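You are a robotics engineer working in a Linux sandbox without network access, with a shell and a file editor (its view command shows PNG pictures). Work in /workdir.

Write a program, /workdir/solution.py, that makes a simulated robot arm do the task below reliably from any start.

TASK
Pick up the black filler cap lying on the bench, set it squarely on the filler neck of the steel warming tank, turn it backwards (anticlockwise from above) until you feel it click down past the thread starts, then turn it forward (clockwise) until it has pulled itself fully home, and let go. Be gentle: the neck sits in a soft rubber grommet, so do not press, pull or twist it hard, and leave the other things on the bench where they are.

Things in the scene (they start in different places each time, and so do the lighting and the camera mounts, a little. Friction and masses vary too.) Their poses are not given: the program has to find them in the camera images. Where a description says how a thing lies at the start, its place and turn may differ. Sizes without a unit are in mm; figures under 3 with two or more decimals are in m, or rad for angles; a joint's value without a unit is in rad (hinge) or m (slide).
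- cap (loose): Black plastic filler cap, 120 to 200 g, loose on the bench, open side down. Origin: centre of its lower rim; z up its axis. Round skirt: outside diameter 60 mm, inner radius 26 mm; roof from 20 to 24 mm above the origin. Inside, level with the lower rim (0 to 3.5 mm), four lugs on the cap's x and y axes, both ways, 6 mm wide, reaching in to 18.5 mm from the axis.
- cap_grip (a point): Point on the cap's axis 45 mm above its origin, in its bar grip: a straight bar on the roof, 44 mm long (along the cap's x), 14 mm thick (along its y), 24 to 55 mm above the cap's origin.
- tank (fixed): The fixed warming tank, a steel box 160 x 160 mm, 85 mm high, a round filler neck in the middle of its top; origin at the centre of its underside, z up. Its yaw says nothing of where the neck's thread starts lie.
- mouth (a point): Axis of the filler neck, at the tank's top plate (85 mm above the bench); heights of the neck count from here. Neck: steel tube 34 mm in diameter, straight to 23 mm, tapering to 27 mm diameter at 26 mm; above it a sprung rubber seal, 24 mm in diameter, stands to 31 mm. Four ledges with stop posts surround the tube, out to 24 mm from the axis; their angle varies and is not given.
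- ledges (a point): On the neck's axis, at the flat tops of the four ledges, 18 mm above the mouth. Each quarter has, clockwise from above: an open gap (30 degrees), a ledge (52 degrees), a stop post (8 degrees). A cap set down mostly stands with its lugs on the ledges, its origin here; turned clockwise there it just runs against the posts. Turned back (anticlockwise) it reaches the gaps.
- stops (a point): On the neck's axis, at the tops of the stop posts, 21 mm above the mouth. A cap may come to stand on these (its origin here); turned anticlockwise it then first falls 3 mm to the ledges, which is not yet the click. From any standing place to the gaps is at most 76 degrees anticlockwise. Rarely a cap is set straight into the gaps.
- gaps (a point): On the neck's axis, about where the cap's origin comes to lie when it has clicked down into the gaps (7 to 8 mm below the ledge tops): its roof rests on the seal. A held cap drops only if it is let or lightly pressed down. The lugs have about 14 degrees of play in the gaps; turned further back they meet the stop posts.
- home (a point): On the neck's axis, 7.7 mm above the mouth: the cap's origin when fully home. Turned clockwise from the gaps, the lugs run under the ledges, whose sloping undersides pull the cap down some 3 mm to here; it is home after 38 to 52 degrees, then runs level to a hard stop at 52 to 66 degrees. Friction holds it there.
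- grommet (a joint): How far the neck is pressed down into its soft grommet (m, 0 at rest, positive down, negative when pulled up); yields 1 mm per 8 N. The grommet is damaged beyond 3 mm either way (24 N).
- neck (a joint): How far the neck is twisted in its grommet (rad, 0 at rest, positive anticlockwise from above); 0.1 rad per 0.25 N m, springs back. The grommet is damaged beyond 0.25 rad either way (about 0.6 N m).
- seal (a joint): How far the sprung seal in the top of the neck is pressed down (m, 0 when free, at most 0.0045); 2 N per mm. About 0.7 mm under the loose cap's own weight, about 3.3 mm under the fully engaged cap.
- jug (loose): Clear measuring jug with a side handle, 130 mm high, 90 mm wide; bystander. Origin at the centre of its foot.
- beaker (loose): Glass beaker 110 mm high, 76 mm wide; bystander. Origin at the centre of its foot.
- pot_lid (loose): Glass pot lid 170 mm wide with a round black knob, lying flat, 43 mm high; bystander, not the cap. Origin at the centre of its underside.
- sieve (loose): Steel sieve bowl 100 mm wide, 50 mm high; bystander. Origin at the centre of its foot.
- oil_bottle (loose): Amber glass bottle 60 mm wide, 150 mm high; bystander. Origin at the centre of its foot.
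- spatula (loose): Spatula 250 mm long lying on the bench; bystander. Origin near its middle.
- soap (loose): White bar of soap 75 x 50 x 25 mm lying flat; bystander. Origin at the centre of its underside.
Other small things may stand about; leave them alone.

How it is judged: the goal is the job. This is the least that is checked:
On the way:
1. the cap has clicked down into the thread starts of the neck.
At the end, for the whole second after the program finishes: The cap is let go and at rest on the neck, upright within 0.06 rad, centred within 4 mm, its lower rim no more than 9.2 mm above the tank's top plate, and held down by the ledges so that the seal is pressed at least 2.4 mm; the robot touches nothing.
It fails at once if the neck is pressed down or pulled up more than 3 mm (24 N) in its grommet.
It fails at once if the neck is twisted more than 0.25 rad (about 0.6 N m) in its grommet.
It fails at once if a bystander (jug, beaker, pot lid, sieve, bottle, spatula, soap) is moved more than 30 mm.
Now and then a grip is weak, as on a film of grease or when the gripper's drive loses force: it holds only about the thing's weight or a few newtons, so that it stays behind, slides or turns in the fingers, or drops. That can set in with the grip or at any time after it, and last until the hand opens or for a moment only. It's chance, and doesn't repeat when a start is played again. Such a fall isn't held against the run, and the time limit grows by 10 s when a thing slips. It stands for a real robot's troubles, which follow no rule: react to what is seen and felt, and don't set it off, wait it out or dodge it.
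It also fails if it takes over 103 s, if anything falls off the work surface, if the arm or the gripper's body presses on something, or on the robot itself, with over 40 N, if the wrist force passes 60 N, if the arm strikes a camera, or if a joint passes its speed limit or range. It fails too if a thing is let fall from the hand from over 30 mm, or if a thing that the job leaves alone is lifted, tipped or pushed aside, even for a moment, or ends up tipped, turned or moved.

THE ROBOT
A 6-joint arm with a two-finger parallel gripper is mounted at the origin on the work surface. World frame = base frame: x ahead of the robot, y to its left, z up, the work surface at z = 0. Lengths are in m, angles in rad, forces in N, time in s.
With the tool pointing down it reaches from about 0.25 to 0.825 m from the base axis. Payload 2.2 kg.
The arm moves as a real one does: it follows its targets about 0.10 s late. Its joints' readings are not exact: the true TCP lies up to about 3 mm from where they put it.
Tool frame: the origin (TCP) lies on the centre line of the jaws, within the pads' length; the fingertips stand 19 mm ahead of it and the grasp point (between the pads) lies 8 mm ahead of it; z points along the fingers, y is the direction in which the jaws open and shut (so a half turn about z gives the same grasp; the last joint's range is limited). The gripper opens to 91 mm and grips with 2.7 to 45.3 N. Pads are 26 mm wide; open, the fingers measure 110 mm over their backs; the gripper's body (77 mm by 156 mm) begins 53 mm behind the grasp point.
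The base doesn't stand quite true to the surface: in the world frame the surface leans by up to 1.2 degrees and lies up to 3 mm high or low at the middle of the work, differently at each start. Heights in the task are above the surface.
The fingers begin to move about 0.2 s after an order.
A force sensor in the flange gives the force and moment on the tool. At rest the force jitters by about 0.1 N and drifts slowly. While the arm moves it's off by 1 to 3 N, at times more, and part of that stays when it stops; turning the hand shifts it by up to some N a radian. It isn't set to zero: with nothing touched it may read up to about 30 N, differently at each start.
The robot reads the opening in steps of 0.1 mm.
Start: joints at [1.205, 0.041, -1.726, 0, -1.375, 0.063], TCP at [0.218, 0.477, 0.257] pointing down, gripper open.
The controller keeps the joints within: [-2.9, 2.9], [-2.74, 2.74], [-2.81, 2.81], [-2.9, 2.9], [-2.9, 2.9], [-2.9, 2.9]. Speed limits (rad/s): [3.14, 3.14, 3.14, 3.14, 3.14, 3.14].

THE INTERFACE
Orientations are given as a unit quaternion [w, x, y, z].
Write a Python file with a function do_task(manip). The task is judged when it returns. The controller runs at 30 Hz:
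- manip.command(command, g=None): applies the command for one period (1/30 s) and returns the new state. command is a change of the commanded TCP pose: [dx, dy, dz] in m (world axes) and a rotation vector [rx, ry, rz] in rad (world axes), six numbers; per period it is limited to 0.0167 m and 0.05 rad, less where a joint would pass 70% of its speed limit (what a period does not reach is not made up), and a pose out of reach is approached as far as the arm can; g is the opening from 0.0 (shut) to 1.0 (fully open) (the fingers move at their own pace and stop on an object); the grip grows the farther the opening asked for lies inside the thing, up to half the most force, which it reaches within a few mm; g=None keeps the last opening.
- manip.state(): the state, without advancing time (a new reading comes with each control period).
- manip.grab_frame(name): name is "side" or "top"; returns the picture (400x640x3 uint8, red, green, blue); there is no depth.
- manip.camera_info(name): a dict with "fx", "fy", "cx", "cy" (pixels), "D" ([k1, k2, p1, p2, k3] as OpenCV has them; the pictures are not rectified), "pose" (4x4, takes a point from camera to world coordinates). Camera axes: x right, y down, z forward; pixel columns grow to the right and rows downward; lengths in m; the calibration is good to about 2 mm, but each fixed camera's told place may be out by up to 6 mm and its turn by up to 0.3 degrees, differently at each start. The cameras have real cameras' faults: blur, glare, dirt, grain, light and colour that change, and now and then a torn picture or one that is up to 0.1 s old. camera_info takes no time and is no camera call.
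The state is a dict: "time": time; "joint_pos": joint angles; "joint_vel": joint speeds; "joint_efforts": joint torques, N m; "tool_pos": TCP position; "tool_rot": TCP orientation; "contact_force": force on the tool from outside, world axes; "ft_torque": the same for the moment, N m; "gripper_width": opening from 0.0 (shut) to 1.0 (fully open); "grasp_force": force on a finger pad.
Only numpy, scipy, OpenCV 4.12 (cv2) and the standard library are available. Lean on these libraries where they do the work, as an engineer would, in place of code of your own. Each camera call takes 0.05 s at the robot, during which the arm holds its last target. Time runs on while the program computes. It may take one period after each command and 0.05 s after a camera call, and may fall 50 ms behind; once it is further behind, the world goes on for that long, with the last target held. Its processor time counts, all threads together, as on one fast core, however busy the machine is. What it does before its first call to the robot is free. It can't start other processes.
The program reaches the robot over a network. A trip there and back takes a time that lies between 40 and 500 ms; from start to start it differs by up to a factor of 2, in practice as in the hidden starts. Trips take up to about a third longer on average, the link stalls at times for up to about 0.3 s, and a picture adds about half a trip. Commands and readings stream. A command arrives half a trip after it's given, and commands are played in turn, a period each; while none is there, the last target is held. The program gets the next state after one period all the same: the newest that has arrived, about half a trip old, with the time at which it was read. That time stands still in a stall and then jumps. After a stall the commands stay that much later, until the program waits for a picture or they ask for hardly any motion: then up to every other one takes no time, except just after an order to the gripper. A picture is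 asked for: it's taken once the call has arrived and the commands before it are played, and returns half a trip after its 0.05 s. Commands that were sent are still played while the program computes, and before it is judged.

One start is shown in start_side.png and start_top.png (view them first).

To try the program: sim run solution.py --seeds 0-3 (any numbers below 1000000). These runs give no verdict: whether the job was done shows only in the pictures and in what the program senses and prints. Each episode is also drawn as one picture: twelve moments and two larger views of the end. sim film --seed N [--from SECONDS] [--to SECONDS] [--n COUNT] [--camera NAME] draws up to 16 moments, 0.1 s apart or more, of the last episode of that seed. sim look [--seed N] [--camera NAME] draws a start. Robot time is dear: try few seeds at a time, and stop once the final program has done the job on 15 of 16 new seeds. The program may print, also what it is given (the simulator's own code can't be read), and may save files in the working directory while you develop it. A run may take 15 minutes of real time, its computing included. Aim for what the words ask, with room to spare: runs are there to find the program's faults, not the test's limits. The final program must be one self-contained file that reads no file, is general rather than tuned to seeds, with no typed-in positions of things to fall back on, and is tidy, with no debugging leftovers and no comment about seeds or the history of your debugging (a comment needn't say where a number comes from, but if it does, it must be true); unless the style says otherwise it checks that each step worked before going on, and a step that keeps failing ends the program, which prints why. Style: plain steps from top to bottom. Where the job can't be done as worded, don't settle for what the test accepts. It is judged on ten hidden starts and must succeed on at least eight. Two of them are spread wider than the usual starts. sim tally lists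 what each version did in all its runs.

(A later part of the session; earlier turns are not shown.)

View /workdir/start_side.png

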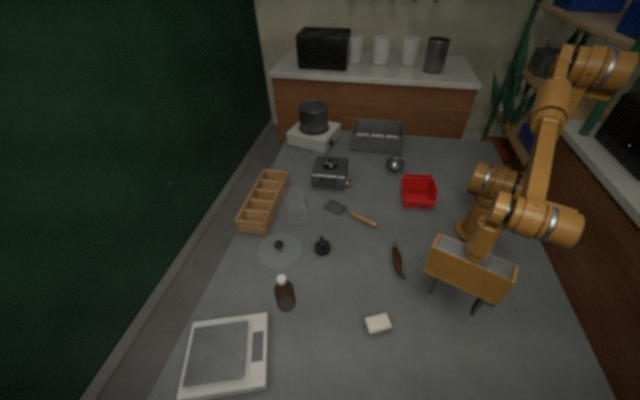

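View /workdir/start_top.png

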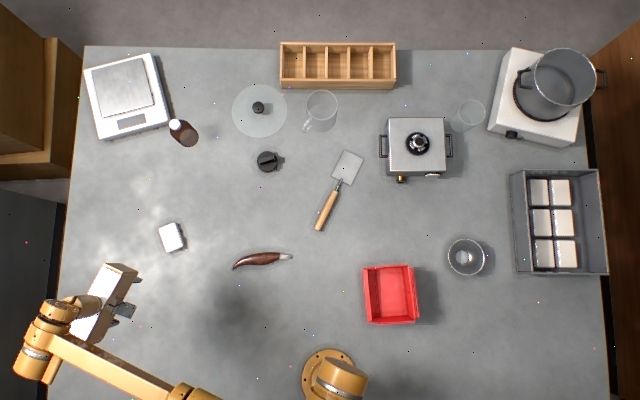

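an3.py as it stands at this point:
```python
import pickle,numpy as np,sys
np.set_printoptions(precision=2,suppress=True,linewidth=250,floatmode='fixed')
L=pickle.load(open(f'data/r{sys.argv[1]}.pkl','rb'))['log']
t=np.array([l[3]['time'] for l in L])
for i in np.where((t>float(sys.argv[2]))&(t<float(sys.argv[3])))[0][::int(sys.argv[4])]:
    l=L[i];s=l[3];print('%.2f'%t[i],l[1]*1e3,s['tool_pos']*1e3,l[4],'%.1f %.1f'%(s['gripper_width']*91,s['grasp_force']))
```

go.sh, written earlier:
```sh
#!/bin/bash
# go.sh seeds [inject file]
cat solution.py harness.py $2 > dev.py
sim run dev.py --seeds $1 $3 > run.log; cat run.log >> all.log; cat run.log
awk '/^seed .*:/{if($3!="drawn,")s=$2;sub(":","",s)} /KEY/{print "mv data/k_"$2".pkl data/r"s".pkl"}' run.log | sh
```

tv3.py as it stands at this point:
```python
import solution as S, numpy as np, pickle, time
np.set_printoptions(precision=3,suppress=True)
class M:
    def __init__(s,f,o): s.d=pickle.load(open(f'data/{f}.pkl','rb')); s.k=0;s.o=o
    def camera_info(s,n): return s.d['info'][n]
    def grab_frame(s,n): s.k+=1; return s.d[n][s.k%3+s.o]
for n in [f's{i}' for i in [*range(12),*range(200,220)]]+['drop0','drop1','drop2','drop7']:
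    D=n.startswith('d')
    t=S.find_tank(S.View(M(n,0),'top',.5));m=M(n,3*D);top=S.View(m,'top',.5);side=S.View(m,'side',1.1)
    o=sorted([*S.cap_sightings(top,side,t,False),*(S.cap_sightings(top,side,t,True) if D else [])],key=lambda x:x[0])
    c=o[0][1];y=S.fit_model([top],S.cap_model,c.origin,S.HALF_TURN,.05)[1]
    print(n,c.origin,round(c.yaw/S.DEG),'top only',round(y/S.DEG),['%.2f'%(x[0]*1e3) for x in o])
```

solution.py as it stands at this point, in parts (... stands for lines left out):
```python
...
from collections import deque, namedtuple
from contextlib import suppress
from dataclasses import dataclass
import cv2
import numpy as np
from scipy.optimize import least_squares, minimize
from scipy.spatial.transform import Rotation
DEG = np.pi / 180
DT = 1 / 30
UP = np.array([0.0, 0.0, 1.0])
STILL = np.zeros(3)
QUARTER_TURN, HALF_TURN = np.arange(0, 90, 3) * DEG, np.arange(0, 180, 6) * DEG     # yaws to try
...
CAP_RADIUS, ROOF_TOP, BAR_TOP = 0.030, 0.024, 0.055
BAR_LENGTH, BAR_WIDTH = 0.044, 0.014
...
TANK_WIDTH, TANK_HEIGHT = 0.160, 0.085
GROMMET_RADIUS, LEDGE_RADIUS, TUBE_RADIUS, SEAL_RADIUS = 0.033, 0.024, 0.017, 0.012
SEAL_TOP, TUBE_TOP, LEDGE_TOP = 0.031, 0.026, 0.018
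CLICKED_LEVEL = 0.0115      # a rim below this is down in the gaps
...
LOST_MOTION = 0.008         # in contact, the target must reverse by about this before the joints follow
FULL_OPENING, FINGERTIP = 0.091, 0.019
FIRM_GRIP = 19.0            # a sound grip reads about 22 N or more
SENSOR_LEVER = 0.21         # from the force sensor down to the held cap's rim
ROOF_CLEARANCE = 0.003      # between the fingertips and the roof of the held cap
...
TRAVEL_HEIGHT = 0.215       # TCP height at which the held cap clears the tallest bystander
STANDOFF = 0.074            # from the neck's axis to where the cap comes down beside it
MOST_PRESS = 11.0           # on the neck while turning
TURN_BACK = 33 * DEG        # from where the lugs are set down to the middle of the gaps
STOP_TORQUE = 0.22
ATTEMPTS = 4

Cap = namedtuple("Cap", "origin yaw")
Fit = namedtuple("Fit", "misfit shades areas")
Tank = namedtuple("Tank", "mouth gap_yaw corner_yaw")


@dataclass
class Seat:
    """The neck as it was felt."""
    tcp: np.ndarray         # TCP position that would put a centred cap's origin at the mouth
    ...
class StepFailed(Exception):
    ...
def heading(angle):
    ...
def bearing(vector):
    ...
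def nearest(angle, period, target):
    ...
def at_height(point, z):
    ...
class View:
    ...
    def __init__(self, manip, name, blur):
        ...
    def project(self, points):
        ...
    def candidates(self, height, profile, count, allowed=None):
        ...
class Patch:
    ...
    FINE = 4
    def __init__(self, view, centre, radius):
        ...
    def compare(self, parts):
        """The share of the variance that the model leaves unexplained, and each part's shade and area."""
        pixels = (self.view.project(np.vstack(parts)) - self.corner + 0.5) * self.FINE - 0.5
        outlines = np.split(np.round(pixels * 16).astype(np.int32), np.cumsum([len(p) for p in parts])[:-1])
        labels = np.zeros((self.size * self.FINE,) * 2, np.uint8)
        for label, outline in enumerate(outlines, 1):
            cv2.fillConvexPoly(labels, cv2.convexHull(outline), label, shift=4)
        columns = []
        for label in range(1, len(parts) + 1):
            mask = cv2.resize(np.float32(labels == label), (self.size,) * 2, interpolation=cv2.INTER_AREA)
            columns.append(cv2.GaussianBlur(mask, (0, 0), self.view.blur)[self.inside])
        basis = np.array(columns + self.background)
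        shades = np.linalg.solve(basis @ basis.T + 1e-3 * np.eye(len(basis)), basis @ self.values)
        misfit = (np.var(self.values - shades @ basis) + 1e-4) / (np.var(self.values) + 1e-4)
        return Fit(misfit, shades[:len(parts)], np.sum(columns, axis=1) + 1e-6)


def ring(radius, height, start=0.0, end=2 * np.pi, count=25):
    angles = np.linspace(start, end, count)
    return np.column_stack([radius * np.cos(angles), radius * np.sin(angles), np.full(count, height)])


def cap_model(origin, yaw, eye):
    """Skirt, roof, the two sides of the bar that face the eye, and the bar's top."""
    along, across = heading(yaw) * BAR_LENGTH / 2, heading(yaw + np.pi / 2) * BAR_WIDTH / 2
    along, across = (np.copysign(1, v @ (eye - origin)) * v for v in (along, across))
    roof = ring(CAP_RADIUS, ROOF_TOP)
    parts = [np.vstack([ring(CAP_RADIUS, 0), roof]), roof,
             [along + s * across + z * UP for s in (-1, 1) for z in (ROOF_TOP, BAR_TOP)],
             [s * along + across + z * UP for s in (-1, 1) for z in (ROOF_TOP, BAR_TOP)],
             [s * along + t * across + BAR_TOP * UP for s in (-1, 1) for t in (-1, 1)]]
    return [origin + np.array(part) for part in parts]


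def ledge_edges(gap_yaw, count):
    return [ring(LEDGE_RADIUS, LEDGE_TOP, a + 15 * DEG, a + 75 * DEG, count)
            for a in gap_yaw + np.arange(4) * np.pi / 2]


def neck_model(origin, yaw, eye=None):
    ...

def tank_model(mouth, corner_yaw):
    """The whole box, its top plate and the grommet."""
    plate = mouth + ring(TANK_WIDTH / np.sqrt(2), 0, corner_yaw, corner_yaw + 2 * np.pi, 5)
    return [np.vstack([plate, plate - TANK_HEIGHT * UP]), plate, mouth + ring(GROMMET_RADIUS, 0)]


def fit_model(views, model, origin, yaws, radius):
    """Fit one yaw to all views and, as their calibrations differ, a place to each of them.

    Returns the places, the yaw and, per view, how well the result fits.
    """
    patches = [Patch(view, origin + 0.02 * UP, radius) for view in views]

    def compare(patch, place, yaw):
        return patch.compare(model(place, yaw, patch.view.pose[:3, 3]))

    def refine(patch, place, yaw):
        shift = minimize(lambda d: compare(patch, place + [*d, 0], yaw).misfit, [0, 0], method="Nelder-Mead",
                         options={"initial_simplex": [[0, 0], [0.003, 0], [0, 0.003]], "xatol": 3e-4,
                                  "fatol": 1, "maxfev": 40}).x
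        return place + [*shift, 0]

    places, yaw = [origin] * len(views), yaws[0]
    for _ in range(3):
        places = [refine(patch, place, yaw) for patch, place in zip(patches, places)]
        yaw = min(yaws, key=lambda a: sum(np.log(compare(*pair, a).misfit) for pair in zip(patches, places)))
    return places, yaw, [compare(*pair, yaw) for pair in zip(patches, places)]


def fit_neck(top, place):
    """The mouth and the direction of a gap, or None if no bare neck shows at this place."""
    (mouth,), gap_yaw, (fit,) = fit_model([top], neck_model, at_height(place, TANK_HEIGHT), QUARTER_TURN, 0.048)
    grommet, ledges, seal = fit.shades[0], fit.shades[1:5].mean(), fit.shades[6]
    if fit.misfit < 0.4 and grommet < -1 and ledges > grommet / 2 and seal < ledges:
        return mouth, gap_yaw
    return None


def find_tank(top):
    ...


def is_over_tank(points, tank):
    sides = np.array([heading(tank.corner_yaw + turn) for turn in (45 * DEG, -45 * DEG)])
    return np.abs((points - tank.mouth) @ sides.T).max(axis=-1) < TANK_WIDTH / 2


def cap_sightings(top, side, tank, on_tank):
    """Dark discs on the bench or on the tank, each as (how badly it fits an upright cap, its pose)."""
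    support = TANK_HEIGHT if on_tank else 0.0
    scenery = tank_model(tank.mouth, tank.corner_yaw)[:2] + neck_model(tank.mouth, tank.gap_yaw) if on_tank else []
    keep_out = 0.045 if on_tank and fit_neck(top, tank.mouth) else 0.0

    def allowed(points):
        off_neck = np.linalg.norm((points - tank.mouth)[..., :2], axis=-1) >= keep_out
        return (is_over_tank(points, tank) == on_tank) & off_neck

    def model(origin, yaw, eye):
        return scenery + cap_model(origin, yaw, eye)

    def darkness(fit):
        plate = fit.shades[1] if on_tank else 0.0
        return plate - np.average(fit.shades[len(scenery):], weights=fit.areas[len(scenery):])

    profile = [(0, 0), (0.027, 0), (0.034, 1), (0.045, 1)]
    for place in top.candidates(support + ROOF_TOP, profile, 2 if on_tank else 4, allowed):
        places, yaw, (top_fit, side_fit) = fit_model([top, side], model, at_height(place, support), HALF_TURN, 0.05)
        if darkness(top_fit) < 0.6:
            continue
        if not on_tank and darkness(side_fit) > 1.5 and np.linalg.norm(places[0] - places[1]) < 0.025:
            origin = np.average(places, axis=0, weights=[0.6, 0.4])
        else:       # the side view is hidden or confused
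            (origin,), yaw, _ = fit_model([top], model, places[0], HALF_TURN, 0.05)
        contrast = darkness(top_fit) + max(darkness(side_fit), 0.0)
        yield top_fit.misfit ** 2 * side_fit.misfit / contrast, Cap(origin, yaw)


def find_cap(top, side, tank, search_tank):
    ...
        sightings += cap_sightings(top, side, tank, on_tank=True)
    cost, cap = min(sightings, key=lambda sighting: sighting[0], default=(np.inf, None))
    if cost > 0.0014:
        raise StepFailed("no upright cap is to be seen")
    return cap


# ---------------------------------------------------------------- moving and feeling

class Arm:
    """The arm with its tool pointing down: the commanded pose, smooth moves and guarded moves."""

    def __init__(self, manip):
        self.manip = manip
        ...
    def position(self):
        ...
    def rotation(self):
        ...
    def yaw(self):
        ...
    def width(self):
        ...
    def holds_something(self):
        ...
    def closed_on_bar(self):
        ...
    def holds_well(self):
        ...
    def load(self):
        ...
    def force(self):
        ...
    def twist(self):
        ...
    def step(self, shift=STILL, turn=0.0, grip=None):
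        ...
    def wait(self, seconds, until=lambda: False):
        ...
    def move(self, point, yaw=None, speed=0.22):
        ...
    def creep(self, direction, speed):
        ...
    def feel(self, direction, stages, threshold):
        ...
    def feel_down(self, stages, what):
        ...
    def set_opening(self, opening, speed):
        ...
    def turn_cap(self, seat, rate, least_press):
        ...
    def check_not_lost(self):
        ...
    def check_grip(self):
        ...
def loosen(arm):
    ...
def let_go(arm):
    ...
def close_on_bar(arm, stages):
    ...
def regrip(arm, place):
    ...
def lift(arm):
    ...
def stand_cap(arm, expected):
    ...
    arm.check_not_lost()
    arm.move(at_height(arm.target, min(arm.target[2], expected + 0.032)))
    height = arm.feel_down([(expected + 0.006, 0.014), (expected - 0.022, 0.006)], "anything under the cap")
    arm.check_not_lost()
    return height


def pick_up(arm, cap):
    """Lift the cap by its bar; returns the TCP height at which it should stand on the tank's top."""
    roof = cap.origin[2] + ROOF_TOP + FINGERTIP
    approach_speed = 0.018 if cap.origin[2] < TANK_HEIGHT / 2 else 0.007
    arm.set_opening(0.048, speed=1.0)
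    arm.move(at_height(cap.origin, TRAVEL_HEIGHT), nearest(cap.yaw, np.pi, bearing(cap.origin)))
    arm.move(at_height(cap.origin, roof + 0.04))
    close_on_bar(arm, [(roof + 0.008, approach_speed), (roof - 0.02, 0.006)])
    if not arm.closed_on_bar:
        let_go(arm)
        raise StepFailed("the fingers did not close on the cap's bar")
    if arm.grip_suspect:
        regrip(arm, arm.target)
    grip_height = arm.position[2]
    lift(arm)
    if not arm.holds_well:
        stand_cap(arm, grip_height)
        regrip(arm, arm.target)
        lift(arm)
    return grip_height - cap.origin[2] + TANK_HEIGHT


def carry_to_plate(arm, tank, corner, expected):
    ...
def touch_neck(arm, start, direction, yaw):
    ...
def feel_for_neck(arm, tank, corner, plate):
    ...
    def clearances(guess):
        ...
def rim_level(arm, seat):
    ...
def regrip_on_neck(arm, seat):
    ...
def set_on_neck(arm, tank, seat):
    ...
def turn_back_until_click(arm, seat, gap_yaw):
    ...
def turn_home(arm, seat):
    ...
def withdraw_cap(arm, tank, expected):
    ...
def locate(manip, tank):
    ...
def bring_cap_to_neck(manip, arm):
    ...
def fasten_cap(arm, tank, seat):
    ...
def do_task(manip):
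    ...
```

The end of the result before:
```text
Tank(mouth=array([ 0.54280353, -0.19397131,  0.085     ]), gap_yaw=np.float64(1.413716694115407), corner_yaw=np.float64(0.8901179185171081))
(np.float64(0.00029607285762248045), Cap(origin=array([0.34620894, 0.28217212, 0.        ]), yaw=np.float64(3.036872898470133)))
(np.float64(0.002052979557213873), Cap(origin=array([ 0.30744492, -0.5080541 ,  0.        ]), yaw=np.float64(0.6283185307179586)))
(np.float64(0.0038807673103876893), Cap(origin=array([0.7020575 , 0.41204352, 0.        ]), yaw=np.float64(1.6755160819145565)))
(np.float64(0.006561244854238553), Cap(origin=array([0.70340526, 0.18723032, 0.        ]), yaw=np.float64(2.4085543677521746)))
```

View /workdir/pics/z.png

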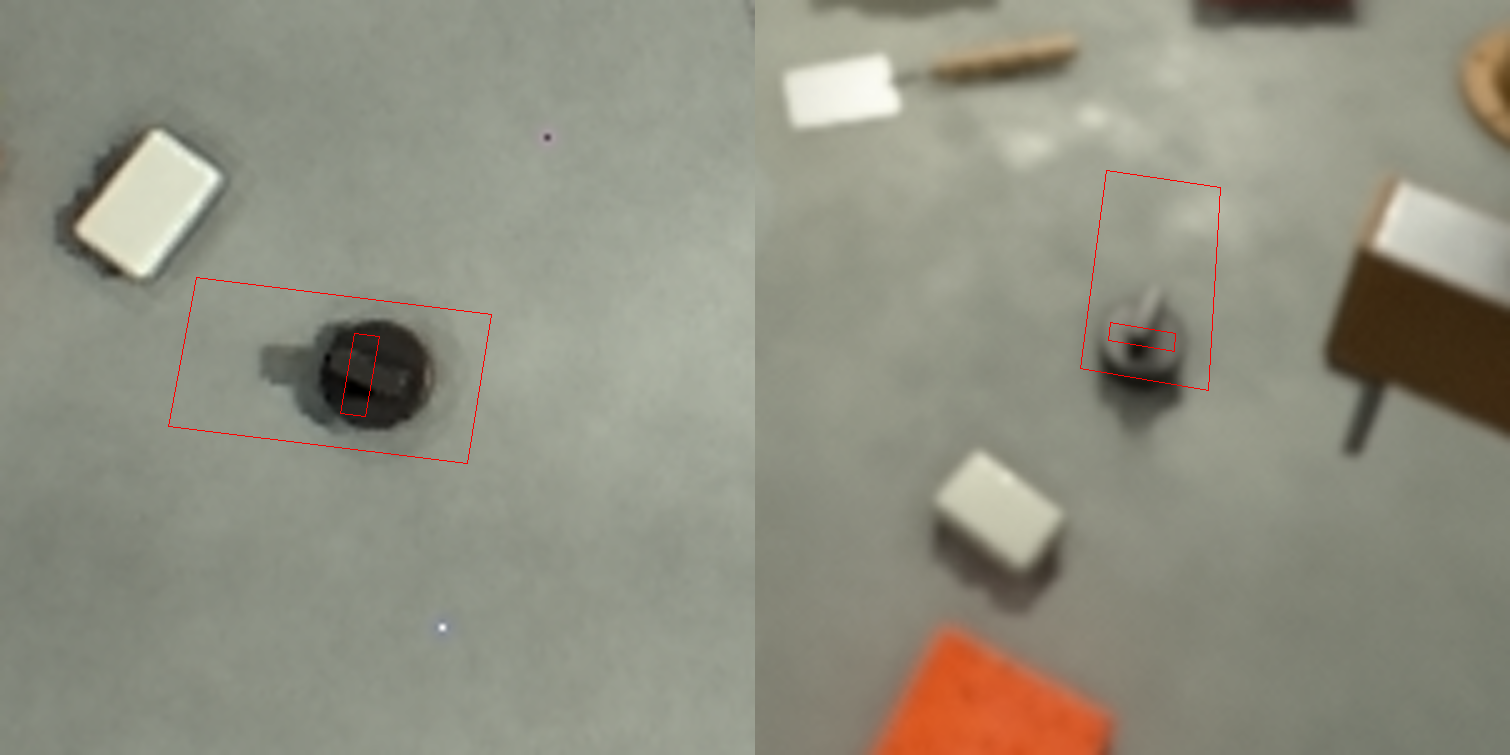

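```bash
cd /workdir; cp solution.py old.py; python3 - <<'E'
s=open('solution.py').read()
def rep(a,b):
    global s
    assert s.count(a)==1,(s.count(a),a)
    s=s.replace(a,b)
a=s.index("def cap_model");b=s.index("def ledge_edges")
s=s[:a]+'''def cap_model(origin, yaw, eye, slant=None):
    """Skirt, roof, the two sides of the bar that face the eye, and the bar's top.

    With the light's slant (level run per unit of fall), the shadows on the ground and roof as well.
    """
    along, across = heading(yaw) * BAR_LENGTH / 2, heading(yaw + np.pi / 2) * BAR_WIDTH / 2
    along, across = (np.copysign(1, v @ (eye - origin)) * v for v in (along, across))
    bar = np.array([along - across, along + across, across - along, -along - across])
    foot, crest = bar + ROOF_TOP * UP, bar + BAR_TOP * UP
    rim, roof = ring(CAP_RADIUS, 0), ring(CAP_RADIUS, ROOF_TOP)
    parts = [np.vstack([rim, roof]), roof]
    if slant is not None:
        shadow = np.vstack([bar, bar + slant * (BAR_TOP - ROOF_TOP)])
        on_roof = cv2.intersectConvexConvex(*(cv2.convexHull(np.float32(p[:, :2] * 1000)) for p in (shadow, roof)))[1]
        parts = [np.vstack([rim, rim + slant * ROOF_TOP]), shadow + slant * ROOF_TOP, *parts,
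                 np.array([at_height(point / 1000, ROOF_TOP) for point in on_roof[:, 0]])]
    parts += [np.vstack([foot[:2], crest[:2]]), np.vstack([foot[1:3], crest[1:3]]), crest]
    return [origin + part for part in parts]


'''+s[b:]
# Patch gets the placing method
rep('''np.sum(columns, axis=1) + 1e-6)
''','''np.sum(columns, axis=1) + 1e-6)

    def fit(self, model, place, yaw):
        return self.compare(model(place, yaw, self.view.pose[:3, 3]))

    def best_place(self, model, place, yaw):
        options = {"initial_simplex": [[0, 0], [0.003, 0], [0, 0.003]], "xatol": 3e-4, "fatol": 1, "maxfev": 40}
        shift = minimize(lambda d: self.fit(model, place + [*d, 0], yaw).misfit, [0, 0],
                         method="Nelder-Mead", options=options).x
        return place + [*shift, 0]
''')
a=s.index("\n    def compare(patch, place, yaw)");b=s.index("def fit_neck")
s=s[:a]+'''    places, yaw = [origin] * len(views), yaws[0]
    for _ in range(3):
        places = [patch.best_place(model, place, yaw) for patch, place in zip(patches, places)]
        yaw = min(yaws, key=lambda a: joint_misfit(patches, model, places, a))
    return places, yaw, [patch.fit(model, place, yaw) for patch, place in zip(patches, places)]


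'''+s[b:]
rep("def fit_model(",'''def joint_misfit(patches, model, places, yaw):
    return np.prod([patch.fit(model, place, yaw).misfit for patch, place in zip(patches, places)])


def fit_model(''')
a=s.index("def cap_sightings");b=s.index("# ---------------------------------------------------------------- moving")
s=s[:a]+'''def cap_before(scenery, slant=None):
    return lambda origin, yaw, eye: scenery + cap_model(origin, yaw, eye, slant)


def cap_sightings(top, side, tank, on_tank):
    """Dark discs on the bench or on the tank, each with a cost that says how unlike an upright cap it is."""
    support = TANK_HEIGHT if on_tank else 0.0
    scenery = tank_model(tank.mouth, tank.corner_yaw)[:2] + neck_model(tank.mouth, tank.gap_yaw) if on_tank else []
    keep_out = 0.045 if on_tank and fit_neck(top, tank.mouth) else 0.0

    def allowed(points):
        off_neck = np.linalg.norm((points - tank.mouth)[..., :2], axis=-1) >= keep_out
        return (is_over_tank(points, tank) == on_tank) & off_neck

    def darkness(fit):
        plate = fit.shades[1] if on_tank else 0.0
        return plate - np.average(fit.shades[len(scenery):], weights=fit.areas[len(scenery):])

    profile = [(0, 0), (0.027, 0), (0.034, 1), (0.045, 1)]
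    for place in top.candidates(support + ROOF_TOP, profile, 2 if on_tank else 4, allowed):
        places, yaw, (top_fit, side_fit) = fit_model(
            [top, side], cap_before(scenery), at_height(place, support), HALF_TURN, 0.05)
        if darkness(top_fit) > 0.6:
            contrast = darkness(top_fit) + max(darkness(side_fit), 0.0)
            yield Sighting(top_fit.misfit ** 2 * side_fit.misfit / contrast, places, yaw, scenery)


def measure_cap(views, sighting):
    """Refine a sighting with shadows in the model, since they can outweigh the faint bar."""
    patches = [Patch(view, sighting.places[0] + 0.02 * UP, 0.06) for view in views]
    models = [cap_before(sighting.scenery, run * heading(a))
              for run in (0.25, 0.5, 0.8, 1.2) for a in np.arange(0, 360, 20) * DEG]
    model = min(models, key=lambda m: joint_misfit(patches[:1], m, sighting.places, sighting.yaw))
    trials = [([patch.best_place(model, sighting.places[0], yaw) for patch in patches], yaw) for yaw in HALF_TURN[::3]]
    places, yaw = min(trials, key=lambda trial: joint_misfit(patches, model, *trial))
    model = min(models, key=lambda m: joint_misfit(patches, m, places, yaw))
    places = [patch.best_place(model, place, yaw) for patch, place in zip(patches, places)]
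    yaw = min(HALF_TURN, key=lambda a: joint_misfit(patches, model, places, a))
    trust_side = not sighting.scenery and np.linalg.norm(places[0] - places[1]) < 0.02
    return Cap(np.average(places, axis=0, weights=[0.65, 0.35 * trust_side]), yaw)


def find_cap(top, side, tank, search_tank):
    sightings = list(cap_sightings(top, side, tank, on_tank=False))
    if search_tank:
        sightings += cap_sightings(top, side, tank, on_tank=True)
    best = min(sightings, key=lambda sighting: sighting.cost, default=None)
    if best is None or best.cost > 0.0014:
        raise StepFailed("no upright cap is to be seen")
    return measure_cap([top, side], best)


'''+s[b:]
rep('Tank = namedtuple(','Sighting = namedtuple("Sighting", "cost places yaw scenery")\nTank = namedtuple(')
a=s.index("def pick_up");b=s.index("    if arm.grip_suspect:\n        regrip(arm, arm.target)\n    grip_height")
s=s[:a]+'''def straddle_bar(arm, cap, roof):
    """Come down wide open and close in on the bar, which squares it. If it jams, try another direction."""
    for turn in (0, 60 * DEG, -60 * DEG):
        arm.set_opening(0.076, speed=1.0)
        arm.move(at_height(cap.origin, TRAVEL_HEIGHT), nearest(cap.yaw + turn, np.pi, bearing(cap.origin)))
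        arm.move(at_height(cap.origin, roof + 0.04))
        if arm.feel(-UP, [(0.026, 0.016)], 2.8) is not None:
            raise StepFailed("something is in the way of the fingers")
        arm.set_opening(0.024, speed=0.07)
        arm.wait(1.0, until=lambda: arm.width < 0.026)
        if arm.width < 0.026:
            return
        loosen(arm)
        let_go(arm)
    raise StepFailed("the cap's bar does not go between the fingers")


def pick_up(arm, cap):
    """Lift the cap by its bar; returns the TCP height at which it should stand on the tank's top."""
    roof = cap.origin[2] + ROOF_TOP + FINGERTIP
    straddle_bar(arm, cap, roof)
    close_on_bar(arm, [(roof - 0.02, 0.006)])
    if not arm.closed_on_bar:
        let_go(arm)
        raise StepFailed("the fingers did not close on the cap's bar")
'''+s[b:]
# a cap found on the neck stands higher than the plate
rep('''    return measure_cap([top, side], best)
''','''    cap = measure_cap([top, side], best)
    on_neck = np.linalg.norm(cap.origin - tank.mouth) < 0.02
    return Cap(tank.mouth + LEDGE_TOP * UP, cap.yaw) if on_neck else cap
''')
open('solution.py','w').write(s)
E
cat > tv4.py <<'E'
import solution as S, old as O, numpy as np, pickle, time
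np.set_printoptions(precision=1,suppress=True)
class M:
    def __init__(s,f,o): s.d=pickle.load(open(f'data/{f}.pkl','rb')); s.k=0;s.o=o
    def camera_info(s,n): return s.d['info'][n]
    def grab_frame(s,n): s.k+=1; return s.d[n][s.k%3+s.o]
jm=S.joint_misfit;rec=[]
def f(*a):
    r=jm(*a);rec.append((r,a[3],a[2]));return r
S.joint_misfit=f
for n in [f's{i}' for i in [305,*range(12),*range(200,220)]]+['r12','r13','drop0','drop2','drop7']:
    D=n.startswith('d')
    t=S.find_tank(S.View(M(n,0),'top',.5));m=M(n,3*D);top=S.View(m,'top',.5);side=S.View(m,'side',1.1)
    t0=time.process_time();c=S.find_cap(top,side,t,D);t0=time.process_time()-t0;o=O.find_cap(top,side,t,D)
    tr=rec[-112:-102];wrong=min(r[0] for r in tr if abs(S.nearest(r[1]-c.yaw,np.pi,0))>.55)
    print(n,round(c.yaw/S.DEG),'old',round(o.yaw/S.DEG),'margin %.2f'%(wrong/min(r[0] for r in tr)),(c.origin-o.origin)[:2]*1e3,(rec[-1][2][1]-rec[-1][2][0])[:2]*1e3,'%.1fs'%t0)
E
python3 tv4.py
```

```text
Traceback (most recent call last):
  File "/workdir/tv4.py", line 14, in <module>
    t0=time.process_time();c=S.find_cap(top,side,t,D);t0=time.process_time()-t0;o=O.find_cap(top,side,t,D)
                             ~~~~~~~~~~^^^^^^^^^^^^^^
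  File "/workdir/solution.py", line 299, in find_cap
    cap = measure_cap([top, side], best)
  File "/workdir/solution.py", line 282, in measure_cap
    model = min(models, key=lambda m: joint_misfit(patches[:1], m, sighting.places, sighting.yaw))
  File "/workdir/solution.py", line 282, in <lambda>
    model = min(models, key=lambda m: joint_misfit(patches[:1], m, sighting.places, sighting.yaw))
                                      ~~~~~~~~~~~~^^^^^^^^^^^^^^^^^^^^^^^^^^^^^^^^^^^^^^^^^^^^^^^
  File "/workdir/tv4.py", line 9, in f
    r=jm(*a);rec.append((r,a[3],a[2]));return r
  File "/workdir/solution.py", line 208, in joint_misfit
    return np.prod([patch.fit(model, place, yaw).misfit for patch, place in zip(patches, places)])
                    ~~~~~~~~~^^^^^^^^^^^^^^^^^^^
  File "/workdir/solution.py", line 153, in fit
    return self.compare(model(place, yaw, self.view.pose[:3, 3]))
                        ~~~~~^^^^^^^^^^^^^^^^^^^^^^^^^^^^^^^^^^^
  File "/workdir/solution.py", line 251, in <lambda>
    return lambda origin, yaw, eye: scenery + cap_model(origin, yaw, eye, slant)
                                              ~~~~~~~~~^^^^^^^^^^^^^^^^^^^^^^^^^
  File "/workdir/solution.py", line 182, in cap_model
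    np.array([at_height(point / 1000, ROOF_TOP) for point in on_roof[:, 0]])]
                                                             ~~~~~~~^^^^^^
TypeError: 'NoneType' object is not subscriptable
```

```bash
cd /workdir; python3 - <<'E'
s=open('solution.py').read()
a=s.index("        shadow = np.vstack([bar, bar + slant");b=s.index("    parts += [np.vstack([foot[:2]")
s=s[:a]+'''        outline = np.linspace(bar, np.roll(bar, 1, axis=0), 5).reshape(-1, 3)
        shadow = np.vstack([bar, outline + slant * (BAR_TOP - ROOF_TOP)])
        on_roof = shadow / np.maximum(np.linalg.norm(shadow, axis=1, keepdims=True) / CAP_RADIUS, 1) + ROOF_TOP * UP
        parts = [np.vstack([rim, rim + slant * ROOF_TOP]), shadow + slant * ROOF_TOP, *parts, on_roof]
'''+s[b:]
open('solution.py','w').write(s)
E
python3 tv4.py
```

```text
s305 72 old 174 margin 1.21 [-0.1  1.2] [-3.1  8.6] 1.1s
s0 84 old 96 margin 1.44 [-0.3 -0. ] [-7.7 -4.1] 1.2s
s1 78 old 78 margin 3.29 [-0.3  1.4] [  4.4 -10.2] 1.1s
s2 6 old 12 margin 3.60 [0.5 0.9] [0.9 7.3] 1.1s
s3 54 old 54 margin 2.39 [0.  0.9] [-0.   5.5] 1.1s
s4 132 old 138 margin 2.74 [-0.4 -4.6] [2.  6.2] 1.2s
s5 162 old 162 margin 4.73 [0.4 0.5] [0.9 0.5] 1.1s
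s6 12 old 12 margin 6.01 [-0.4  0.3] [5.2 2.3] 1.2s
s7 120 old 120 margin 5.62 [0.3 0.6] [2.4 1.7] 1.2s
s8 138 old 138 margin 3.52 [ 0.3 -1.8] [-5.4 -5.6] 1.2s
s9 18 old 18 margin 2.08 [-0.  -0.5] [-3.4 11.4] 1.0s
s10 36 old 36 margin 1.99 [-0.3  0.3] [-1.7  6.2] 1.0s
s11 0 old 6 margin 1.87 [-2.6  0.5] [13.2  4. ] 1.0s
s200 162 old 162 margin 1.71 [-1.6 -6. ] [ 0.8 26.4] 1.0s
s201 90 old 84 margin 2.08 [-0.6 -0.8] [4.1 2.1] 0.9s
s202 102 old 102 margin 3.10 [-0.7 -0. ] [0.3 8.1] 0.9s
s203 162 old 162 margin 1.54 [-0.3  1.3] [-3.4 -3.5] 1.0s
s204 0 old 0 margin 4.69 [1.4 0.8] [-9.4  2.7] 1.0s
s205 6 old 0 margin 5.71 [ 0.6 -0.8] [-1.9  2.1] 1.0s
s206 126 old 120 margin 2.74 [-1.6 -0.3] [ 0.8 -2.2] 1.0s
s207 90 old 90 margin 2.74 [4.4 2.1] [8.2 4.5] 1.0s
s208 6 old 6 margin 5.70 [-0.4 -2.5] [ 7.2 -2.6] 1.0s
s209 150 old 150 margin 4.22 [1.1 0.2] [-1.7  1.8] 0.9s
s210 0 old 174 margin 4.51 [ 1.1 -0.7] [ 0.8 13.3] 1.2s
s211 162 old 168 margin 2.42 [-1.1  0.5] [1.8 2.7] 1.2s
s212 162 old 156 margin 2.76 [-0.   0.4] [ 0.7 17.7] 1.3s
s213 102 old 108 margin 3.70 [2.5 0.9] [ -2.9 -11.6] 1.2s
s214 36 old 36 margin 2.60 [-0.2 -1.3] [9.4 4. ] 1.2s
s215 84 old 90 margin 3.50 [1.4 1.3] [6.4 4.4] 1.2s
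s216 138 old 126 margin 4.82 [0.7 1.9] [-2.  -5.8] 1.2s
s217 66 old 72 margin 2.21 [-0.5 -0.2] [ -1.4 -12.1] 1.3s
s218 126 old 138 margin 2.53 [1.7 1.2] [-9.9  9.7] 1.2s
s219 162 old 162 margin 3.61 [-0.4 -1.7] [3.9 3.8] 1.2s
r12 18 old 12 margin 3.71 [ 1.5 -0.8] [ 0.6 -0.2] 1.2s
r13 24 old 24 margin 4.16 [0.4 0.3] [-8.3 -4.5] 1.3s
drop0 108 old 102 margin 1.66 [-0.2  0.7] [-7.3 -5.5] 2.1s
drop2 138 old 132 margin 1.28 [0.5 0.7] [-3.3  8.6] 2.4s
drop7 18 old 24 margin 1.25 [-0.1  0. ] [3.5 7.5] 2.3s
```

```bash
cd /workdir; sed -i 's/close_on_bar /close_on_bar straddle_bar loosen /' harness.py; cat > inject2.py <<'E'

_fc=find_cap
def find_cap(*a):
    c=_fc(*a);e={'282237':90,'288367':45,'270530':-65}['%06d'%int(abs(_D['info']['top']['pose'][0][3])*1e6%1e6)]
    return Cap(c.origin,c.yaw+e*DEG)
def carry_to_plate(*a): raise KeyError('test ends after the pick')
E
./go.sh 305 | grep -v KEY; ./go.sh 0-2 inject2.py | grep -E "^seed|peaks|straddle|loosen|close_on|pick_up|Start"
```

```text
seed 305: ran (75.25 s, 1.1 s of it while the program computed)
  peaks (forces smoothed over 0.04 s; joint_speed as a share of its limit): {'wrist_N': 26.13, 'joint_speed': 0.44}
  printed:
    find_tank Tank(mouth=([ 0.5428, -0.1938,  0.085 ]), gap_yaw=(1.413716694115407), corner_yaw=(0.8901179185171081))
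    find_cap Cap(origin=([0.3472, 0.2839, 0.    ]), yaw=(1.1519173063162575))
    straddle_bar  t=8.3 [347.3026 284.1289  57.2281] yaw 66.0 Fz -0.1..13.4 Fxy 1.3 Mz -0.22..0.01
    close_on_bar  t=12.4 [346.6152 283.5135  49.7914] yaw 66.0 Fz -1.3..25.6 Fxy 6.1 Mz -0.04..0.05
    pick_up 0.13479139095669335 t=13.4 [348.6215 285.4533 207.1003] yaw 66.0 Fz -3.3..25.6 Fxy 6.1 Mz -0.22..0.05
    carry_to_plate 0.12698946549603593 t=21.1 [ 485.4716 -147.0661  126.9895] yaw 51.0 Fz -3.1..3.4 Fxy 1.5 Mz -0.05..0.01
    feel_for_neck Seat(tcp=([ 0.5455, -0.2008,  0.127 ]), offset=(-0.007333841919149487)) t=38.3 [ 585.0476 -163.7863  137.1427] yaw -38.9 Fz -1.6..4.6 Fxy 6.2 Mz -0.07..0.16
    loosen  t=48.0 [ 550.7116 -205.1783  139.601 ] yaw -42.0 Fz 1.4..5.1 Fxy 0.7 Mz -0.00..0.02
    close_on_bar  t=52.4 [ 545.5005 -200.6023  143.3117] yaw -42.0 Fz -0.3..8.3 Fxy 2.5 Mz -0.04..0.02
    regrip  t=52.4 [ 545.5005 -200.6023  143.3117] yaw -42.0 Fz -0.3..8.3 Fxy 2.5 Mz -0.04..0.02
    set_on_neck  t=52.4 [ 545.5005 -200.6023  143.3117] yaw -42.0 Fz -1.6..8.3 Fxy 6.6 Mz -0.07..0.02
    turn_back_until_click EXC t=54.0 [ 547.8098 -201.3185  142.2515] yaw -42.0 Fz -1.6..7.8 Fxy 1.8 Mz 0.00..0.00
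    Taking a new grip: the grip on the cap gave way
    loosen  t=54.5 [ 546.4607 -200.7241  139.3182] yaw -40.4 Fz 1.7..8.7 Fxy 2.5 Mz -0.05..-0.01
    close_on_bar  t=59.3 [ 545.6942 -200.3421  143.3447] yaw -40.4 Fz -0.6..8.4 Fxy 2.7 Mz -0.03..0.02
    regrip  t=59.3 [ 545.6942 -200.3421  143.3447] yaw -40.4 Fz -0.6..8.8 Fxy 2.7 Mz -0.05..0.02
    turn_back_until_click  t=65.5 [ 545.6545 -200.1808  133.3862] yaw -8.4 Fz -1.9..12.5 Fxy 3.7 Mz -0.06..0.00
    Felt the stop 64 degrees on from the click, the rim about 5 mm above the plate.
    turn_home  t=72.2 [ 546.3551 -200.9702  132.0249] yaw -73.1 Fz 3.6..7.0 Fxy 4.3 Mz 0.00..0.29
    loosen  t=72.8 [ 546.1891 -200.7282  130.9997] yaw -69.0 Fz -0.2..6.5 Fxy 3.9 Mz 0.10..0.32
    The cap is home.
seed 305 drawn, picture: /workdir/pics/film_68_305.png
1 run
seed 0: stopped at 19.52 s: the program stopped with an error, or used up its computing time (19.52 s, 1.05 s of it while the program computed)
  peaks (forces smoothed over 0.04 s; joint_speed as a share of its limit): {'wrist_N': 14.45, 'joint_speed': 0.44}
    loosen  t=9.1 [419.3093 332.4996  57.6166] yaw -6.0 Fz -0.1..0.3 Fxy 0.3 Mz 0.01..0.02
    straddle_bar  t=15.0 [419.1566 332.6429  57.35  ] yaw 54.0 Fz -12.2..1.5 Fxy 1.3 Mz -0.08..0.02
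    close_on_bar  t=18.4 [418.7734 332.0231  53.0336] yaw 54.0 Fz -1.2..14.2 Fxy 3.2 Mz -0.02..0.04
    pick_up 0.138033634630794 t=19.5 [420.2359 333.3632 213.0818] yaw 54.0 Fz -12.2..14.2 Fxy 3.2 Mz -0.08..0.04
seed 1: stopped at 14.77 s: the program stopped with an error, or used up its computing time (14.77 s, 0.98 s of it while the program computed)
  peaks (forces smoothed over 0.04 s; joint_speed as a share of its limit): {'wrist_N': 18.34, 'joint_speed': 0.3}
    straddle_bar  t=9.5 [429.3602 217.465   57.2658] yaw -57.0 Fz -4.3..1.1 Fxy 0.4 Mz -0.12..0.01
    close_on_bar  t=13.6 [428.3009 217.5226  48.6943] yaw -57.0 Fz -2.1..16.3 Fxy 4.9 Mz -0.04..0.04
    pick_up 0.13369431366127799 t=14.7 [429.8475 218.3984 205.5738] yaw -57.0 Fz -4.9..16.3 Fxy 4.9 Mz -0.12..0.04
seed 2: stopped at 21.89 s: the program stopped with an error, or used up its computing time (21.89 s, 0.97 s of it while the program computed)
  peaks (forces smoothed over 0.04 s; joint_speed as a share of its limit): {'wrist_N': 22.26, 'joint_speed': 0.44}
    loosen  t=10.3 [496.1768 151.3284  57.2365] yaw -59.0 Fz -0.1..0.9 Fxy 0.1 Mz -0.02..-0.00
    straddle_bar  t=16.3 [496.0276 151.7577  57.1857] yaw 1.0 Fz -11.0..1.9 Fxy 0.9 Mz -0.05..0.04
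    close_on_bar  t=20.8 [495.6648 151.0361  47.917 ] yaw 1.0 Fz -1.7..20.6 Fxy 4.6 Mz -0.01..0.08
    pick_up 0.13291695176363938 t=21.8 [497.3626 151.6174 209.7367] yaw 1.0 Fz -11.0..20.6 Fxy 4.6 Mz -0.05..0.08
seed 0 drawn, picture: /workdir/pics/film_71_0.png
seed 1 drawn, picture: /workdir/pics/film_71_1.png
seed 2 drawn, picture: /workdir/pics/film_71_2.png
```

```bash
cd /workdir; python3 an3.py 305 7.4 12.5 3; python3 an3.py 2 15.8 20.5 5
```

```text
7.41 [347.22 283.90  56.57] [347.26 284.10  57.23] [-0.16  0.10  0.38 -0.01 -0.00  0.00] 76.0 0.0
7.51 [347.22 283.90  56.57] [347.30 284.14  57.23] [-0.32  0.24  0.81 -0.00 -0.01  0.00] 73.7 0.0
7.62 [347.22 283.90  56.57] [347.30 284.13  57.23] [-0.14  0.19  0.53 -0.01 -0.01 -0.00] 67.2 0.0
7.72 [347.22 283.90  56.57] [347.30 284.14  57.24] [-0.13  0.16  0.65  0.00 -0.01 -0.00] 60.4 0.0
7.79 [347.22 283.90  56.57] [347.30 284.14  57.23] [-0.13  0.30  0.73 -0.00 -0.01  0.00] 55.4 0.0
7.92 [347.22 283.90  56.57] [347.30 284.14  57.23] [-0.19  0.21  0.61 -0.00  0.00  0.01] 46.9 0.0
8.00 [347.22 283.90  56.57] [347.30 284.14  57.24] [-0.14  0.29  0.70 -0.00 -0.01  0.00] 41.2 0.0
8.11 [347.22 283.90  56.57] [347.30 284.14  57.23] [-0.08  0.31  0.59 -0.01 -0.00  0.01] 33.9 0.0
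8.21 [347.22 283.90  56.57] [347.30 284.14  57.23] [-0.31  0.18  0.64 -0.00 -0.00  0.01] 27.1 0.0
8.29 [347.22 283.90  56.40] [347.30 284.14  57.23] [-0.29  0.18  0.72 -0.01 -0.01  0.00] 24.5 0.0
8.42 [347.22 283.90  55.90] [347.30 284.14  57.23] [-0.22  0.37  0.68  0.01 -0.01  0.00] 24.0 0.0
8.51 [347.22 283.90  55.40] [347.30 284.14  57.24] [-0.19  0.08  0.37 -0.00 -0.01  0.01] 24.0 0.0
8.62 [347.22 283.90  54.90] [347.30 284.14  57.23] [-0.13 -0.02  0.47 -0.00 -0.01  0.01] 24.0 0.0
8.72 [347.22 283.90  54.40] [347.64 284.46  57.23] [-0.38  0.11  0.85 -0.00 -0.01 -0.00] 24.0 0.0
8.80 [347.22 283.90  53.80] [347.72 284.53  56.88] [-0.30 -0.35  0.42 -0.01  0.00 -0.01] 24.0 0.0
8.91 [347.22 283.90  53.20] [347.76 284.57  56.24] [-0.47 -0.11  0.27  0.00  0.00 -0.00] 24.0 0.0
9.01 [347.22 283.90  52.60] [347.82 284.63  55.71] [-0.38  0.20 -0.22  0.01  0.00 -0.00] 24.0 0.0
9.12 [347.22 283.90  52.00] [347.27 284.11  54.51] [-0.44 -0.60  0.08 -0.02  0.01 -0.02] 24.0 0.0
9.13 [347.22 283.90  51.40] [347.23 284.08  54.37] [-0.36 -0.46 -0.09  0.00  0.02 -0.01] 24.0 0.0
9.13 [347.22 283.90  50.80] [347.23 284.08  54.37] [-0.36 -0.46 -0.09  0.00  0.02 -0.01] 24.0 0.0
9.40 [347.22 283.90  50.20] [347.29 284.13  52.97] [-0.10 -0.50 -0.30 -0.01  0.00 -0.02] 24.0 0.0
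9.51 [347.22 283.90  49.60] [347.32 284.15  52.93] [ 0.05 -0.94 -0.07 -0.01  0.00 -0.02] 24.0 0.0
9.60 [347.22 283.90  49.00] [347.45 284.28  52.88] [ 0.53 -0.66  0.38 -0.00 -0.01 -0.01] 24.0 0.0
9.71 [347.22 283.90  48.60] [347.53 284.35  52.26] [ 0.36 -0.42  0.30 -0.01 -0.00 -0.01] 24.0 0.0
9.82 [347.22 283.90  48.00] [347.65 284.46  51.68] [ 0.51 -0.61 -0.02 -0.01 -0.01 -0.01] 24.0 0.0
9.91 [347.22 283.90  47.40] [347.49 284.30  50.96] [ 0.28 -0.46 -0.50 -0.01  0.01 -0.01] 24.0 0.0
10.01 [347.22 283.90  46.80] [347.13 283.97  50.03] [ 0.22 -0.64 -0.50 -0.01  0.01 -0.01] 24.0 0.0
10.11 [347.22 283.90  46.20] [347.21 284.04  49.50] [ 0.10 -1.23 -0.20 -0.01  0.01 -0.02] 24.0 0.0
10.21 [347.22 283.90  45.60] [347.30 284.12  49.00] [ 0.24 -1.31 -0.17 -0.00  0.01 -0.02] 24.0 0.0
10.31 [347.22 283.90  45.00] [347.33 284.16  48.44] [-0.22 -0.93 -0.07 -0.02  0.00 -0.03] 24.0 0.0
10.41 [347.22 283.90  44.40] [347.35 284.18  47.86] [-0.20 -0.72  0.42 -0.01 -0.01 -0.02] 24.0 0.0
10.51 [347.22 283.90  43.80] [347.36 284.18  47.26] [-0.00 -0.50  0.32 -0.00  0.00 -0.02] 24.0 0.0
10.62 [347.22 283.90  43.20] [347.36 284.19  46.63] [ 0.17 -0.66  0.35 -0.01 -0.01 -0.01] 24.0 0.0
10.71 [347.22 283.90  43.24] [347.38 284.21  46.43] [-1.00 -1.01  5.51 -0.01  0.25  0.01] 24.0 3.2
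10.82 [347.22 283.90  48.63] [347.39 284.24  46.36] [-2.64 -2.26 11.16 -0.12  0.66  0.03] 24.0 6.1
10.90 [347.22 283.90  54.02] [347.39 284.27  46.33] [-2.90 -2.72 14.92 -0.21  0.72  0.04] 24.0 8.1
11.00 [347.22 283.90  53.73] [347.39 284.29  46.28] [-4.33 -4.60 21.29 -0.56  0.96  0.04] 24.0 11.0
11.11 [347.22 283.90  51.00] [347.40 284.30  46.26] [-5.01 -5.26 25.58 -0.63  1.11  0.04] 24.0 12.7
11.22 [347.22 283.90  49.46] [347.38 284.30  46.42] [-2.77 -3.91 14.81 -0.46  0.69  0.04] 24.0 3.6
11.32 [347.22 283.90  49.46] [346.52 283.52  48.81] [ 0.40 -0.69 -0.19  0.00 -0.02 -0.01] 24.0 0.0
11.41 [347.22 283.90  49.46] [345.95 282.98  50.92] [ 0.61 -0.35 -1.17 -0.01 -0.03  0.00] 24.0 0.1
11.52 [347.22 283.90  49.46] [345.96 282.99  51.04] [ 0.47 -0.46 -0.82 -0.01 -0.03 -0.01] 24.0 0.1
11.61 [347.22 283.90  49.46] [345.96 282.99  51.04] [ 0.67 -0.75 -1.02 -0.02 -0.03 -0.01] 24.0 0.1
11.70 [347.22 283.90  49.46] [346.43 283.45  51.03] [ 0.88 -0.56 -0.92  0.01  0.01 -0.01] 24.0 0.0
11.82 [347.22 283.90  49.46] [346.55 283.56  50.60] [ 0.08 -0.54 -0.62 -0.00  0.02 -0.02] 24.0 0.0
11.91 [347.22 283.90  49.46] [346.60 283.54  50.20] [ 0.73 -0.67  0.10 -0.04 -0.04 -0.01] 22.6 0.2
12.00 [347.22 283.90  49.46] [346.64 283.49  49.94] [ 1.01 -0.63  0.37 -0.05 -0.11  0.00] 18.8 0.3
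12.11 [347.22 283.90  49.46] [346.60 283.50  49.79] [-0.03 -0.18  2.44  0.07  0.11 -0.03] 13.8 22.8
12.19 [347.22 283.90  49.56] [346.62 283.52  49.79] [0.16 0.05 2.75 0.09 0.17 0.00] 13.8 22.6
12.31 [347.22 283.90  49.74] [346.61 283.51  49.79] [0.02 0.02 2.89 0.08 0.19 0.01] 13.8 22.7
12.40 [347.22 283.90  50.44] [346.61 283.51  49.79] [0.03 0.05 3.05 0.08 0.20 0.01] 13.8 22.7
15.81 [496.01 151.31  56.53] [496.03 151.76  57.18] [ 0.46  1.00  1.02 -0.02  0.00  0.00] 59.4 0.0
15.97 [496.01 151.31  56.53] [496.03 151.76  57.19] [ 0.36  0.90  1.05 -0.02  0.00  0.00] 48.7 0.0
16.15 [496.01 151.31  56.53] [496.02 151.77  57.19] [ 0.27  0.97  1.27 -0.03  0.00  0.01] 36.0 0.0
16.32 [496.01 151.31  56.53] [496.03 151.76  57.19] [ 0.21  0.88  1.19 -0.02  0.00 -0.00] 25.5 0.0
16.48 [496.01 151.31  55.70] [496.02 151.76  57.18] [ 0.42  1.04  1.03 -0.03  0.01  0.00] 24.0 0.0
16.65 [496.01 151.31  54.87] [496.03 151.76  57.19] [ 0.16  1.08  1.14 -0.03  0.01  0.00] 24.0 0.0
16.79 [496.01 151.31  53.97] [496.50 151.94  56.96] [-0.18 -0.68 -0.59  0.00  0.00 -0.00] 24.0 0.0
16.98 [496.01 151.31  52.97] [496.60 151.97  55.83] [-0.06 -0.67 -0.69  0.01 -0.00 -0.00] 24.0 0.0
17.13 [496.01 151.31  51.97] [496.23 151.83  55.14] [-0.14 -0.31 -1.14  0.02 -0.01 -0.00] 24.0 0.0
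17.31 [496.01 151.31  50.97] [495.89 151.71  53.88] [-0.16 -0.29 -1.07  0.02 -0.01 -0.01] 24.0 0.0
17.48 [496.01 151.31  49.97] [496.05 151.76  52.94] [ 0.06 -0.16 -1.63  0.03 -0.01 -0.01] 24.0 0.0
17.63 [496.01 151.31  48.97] [496.09 151.78  52.07] [ 0.14 -0.61 -1.02  0.02 -0.01  0.00] 24.0 0.0
17.82 [496.01 151.31  47.97] [496.11 151.79  50.99] [-0.22 -0.28 -0.87  0.01 -0.01 -0.01] 24.0 0.0
17.98 [496.01 151.31  46.97] [496.20 151.61  50.02] [-0.30 -0.27 -0.73  0.02 -0.01 -0.01] 24.0 0.0
18.14 [496.01 151.31  45.97] [496.21 151.60  49.08] [ 0.18 -0.09 -0.38  0.01 -0.01 -0.00] 24.0 0.0
18.31 [496.01 151.31  44.97] [496.22 151.61  48.08] [ 0.27  0.42  0.09  0.00 -0.00  0.00] 24.0 0.0
18.48 [496.01 151.31  43.97] [496.21 151.60  47.02] [-0.14  0.28 -0.20 -0.00 -0.01 -0.01] 24.0 0.0
18.63 [496.01 151.31  42.97] [496.21 151.60  46.12] [-0.33  0.23 -0.82  0.02 -0.00 -0.00] 24.0 0.0
18.82 [496.01 151.31  41.97] [496.21 151.60  45.03] [ 0.13  0.33 -0.43  0.00 -0.01 -0.00] 24.0 0.0
18.97 [496.01 151.31  40.97] [496.22 151.61  44.20] [-0.48  0.59  0.97  0.03  0.08  0.01] 24.0 1.4
19.13 [496.01 151.31  40.37] [496.24 151.62  44.13] [-2.01  0.25  5.97  0.06  0.34  0.04] 24.0 5.3
19.32 [496.01 151.31  48.50] [496.26 151.63  44.09] [-4.79 -0.39 15.48  0.13  0.86  0.07] 24.0 8.4
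19.48 [496.01 151.31  51.40] [496.76 151.77  44.05] [-5.08 -1.70 20.64  0.04  0.96  0.05] 24.0 10.8
19.65 [496.01 151.31  47.32] [496.61 151.76  44.63] [-0.65 -0.47  2.55 -0.01  0.13 -0.01] 24.0 0.0
19.82 [496.01 151.31  47.13] [494.66 151.02  48.50] [ 0.59 -0.30 -0.80  0.01 -0.01  0.02] 24.0 0.0
19.98 [496.01 151.31  47.13] [494.65 151.02  48.51] [ 0.51  0.01 -1.65  0.03  0.00  0.01] 24.0 0.0
20.15 [496.01 151.31  47.13] [495.20 151.22  48.52] [ 0.15 -0.15 -1.50  0.02 -0.01 -0.00] 24.0 0.0
20.32 [496.01 151.31  47.13] [495.55 151.20  48.52] [-0.31 -0.13 -1.63  0.03 -0.00 -0.01] 22.1 0.0
20.48 [496.01 151.31  47.13] [495.57 150.97  47.86] [-0.15 -0.26  0.27  0.07  0.01  0.02] 14.5 3.5
```

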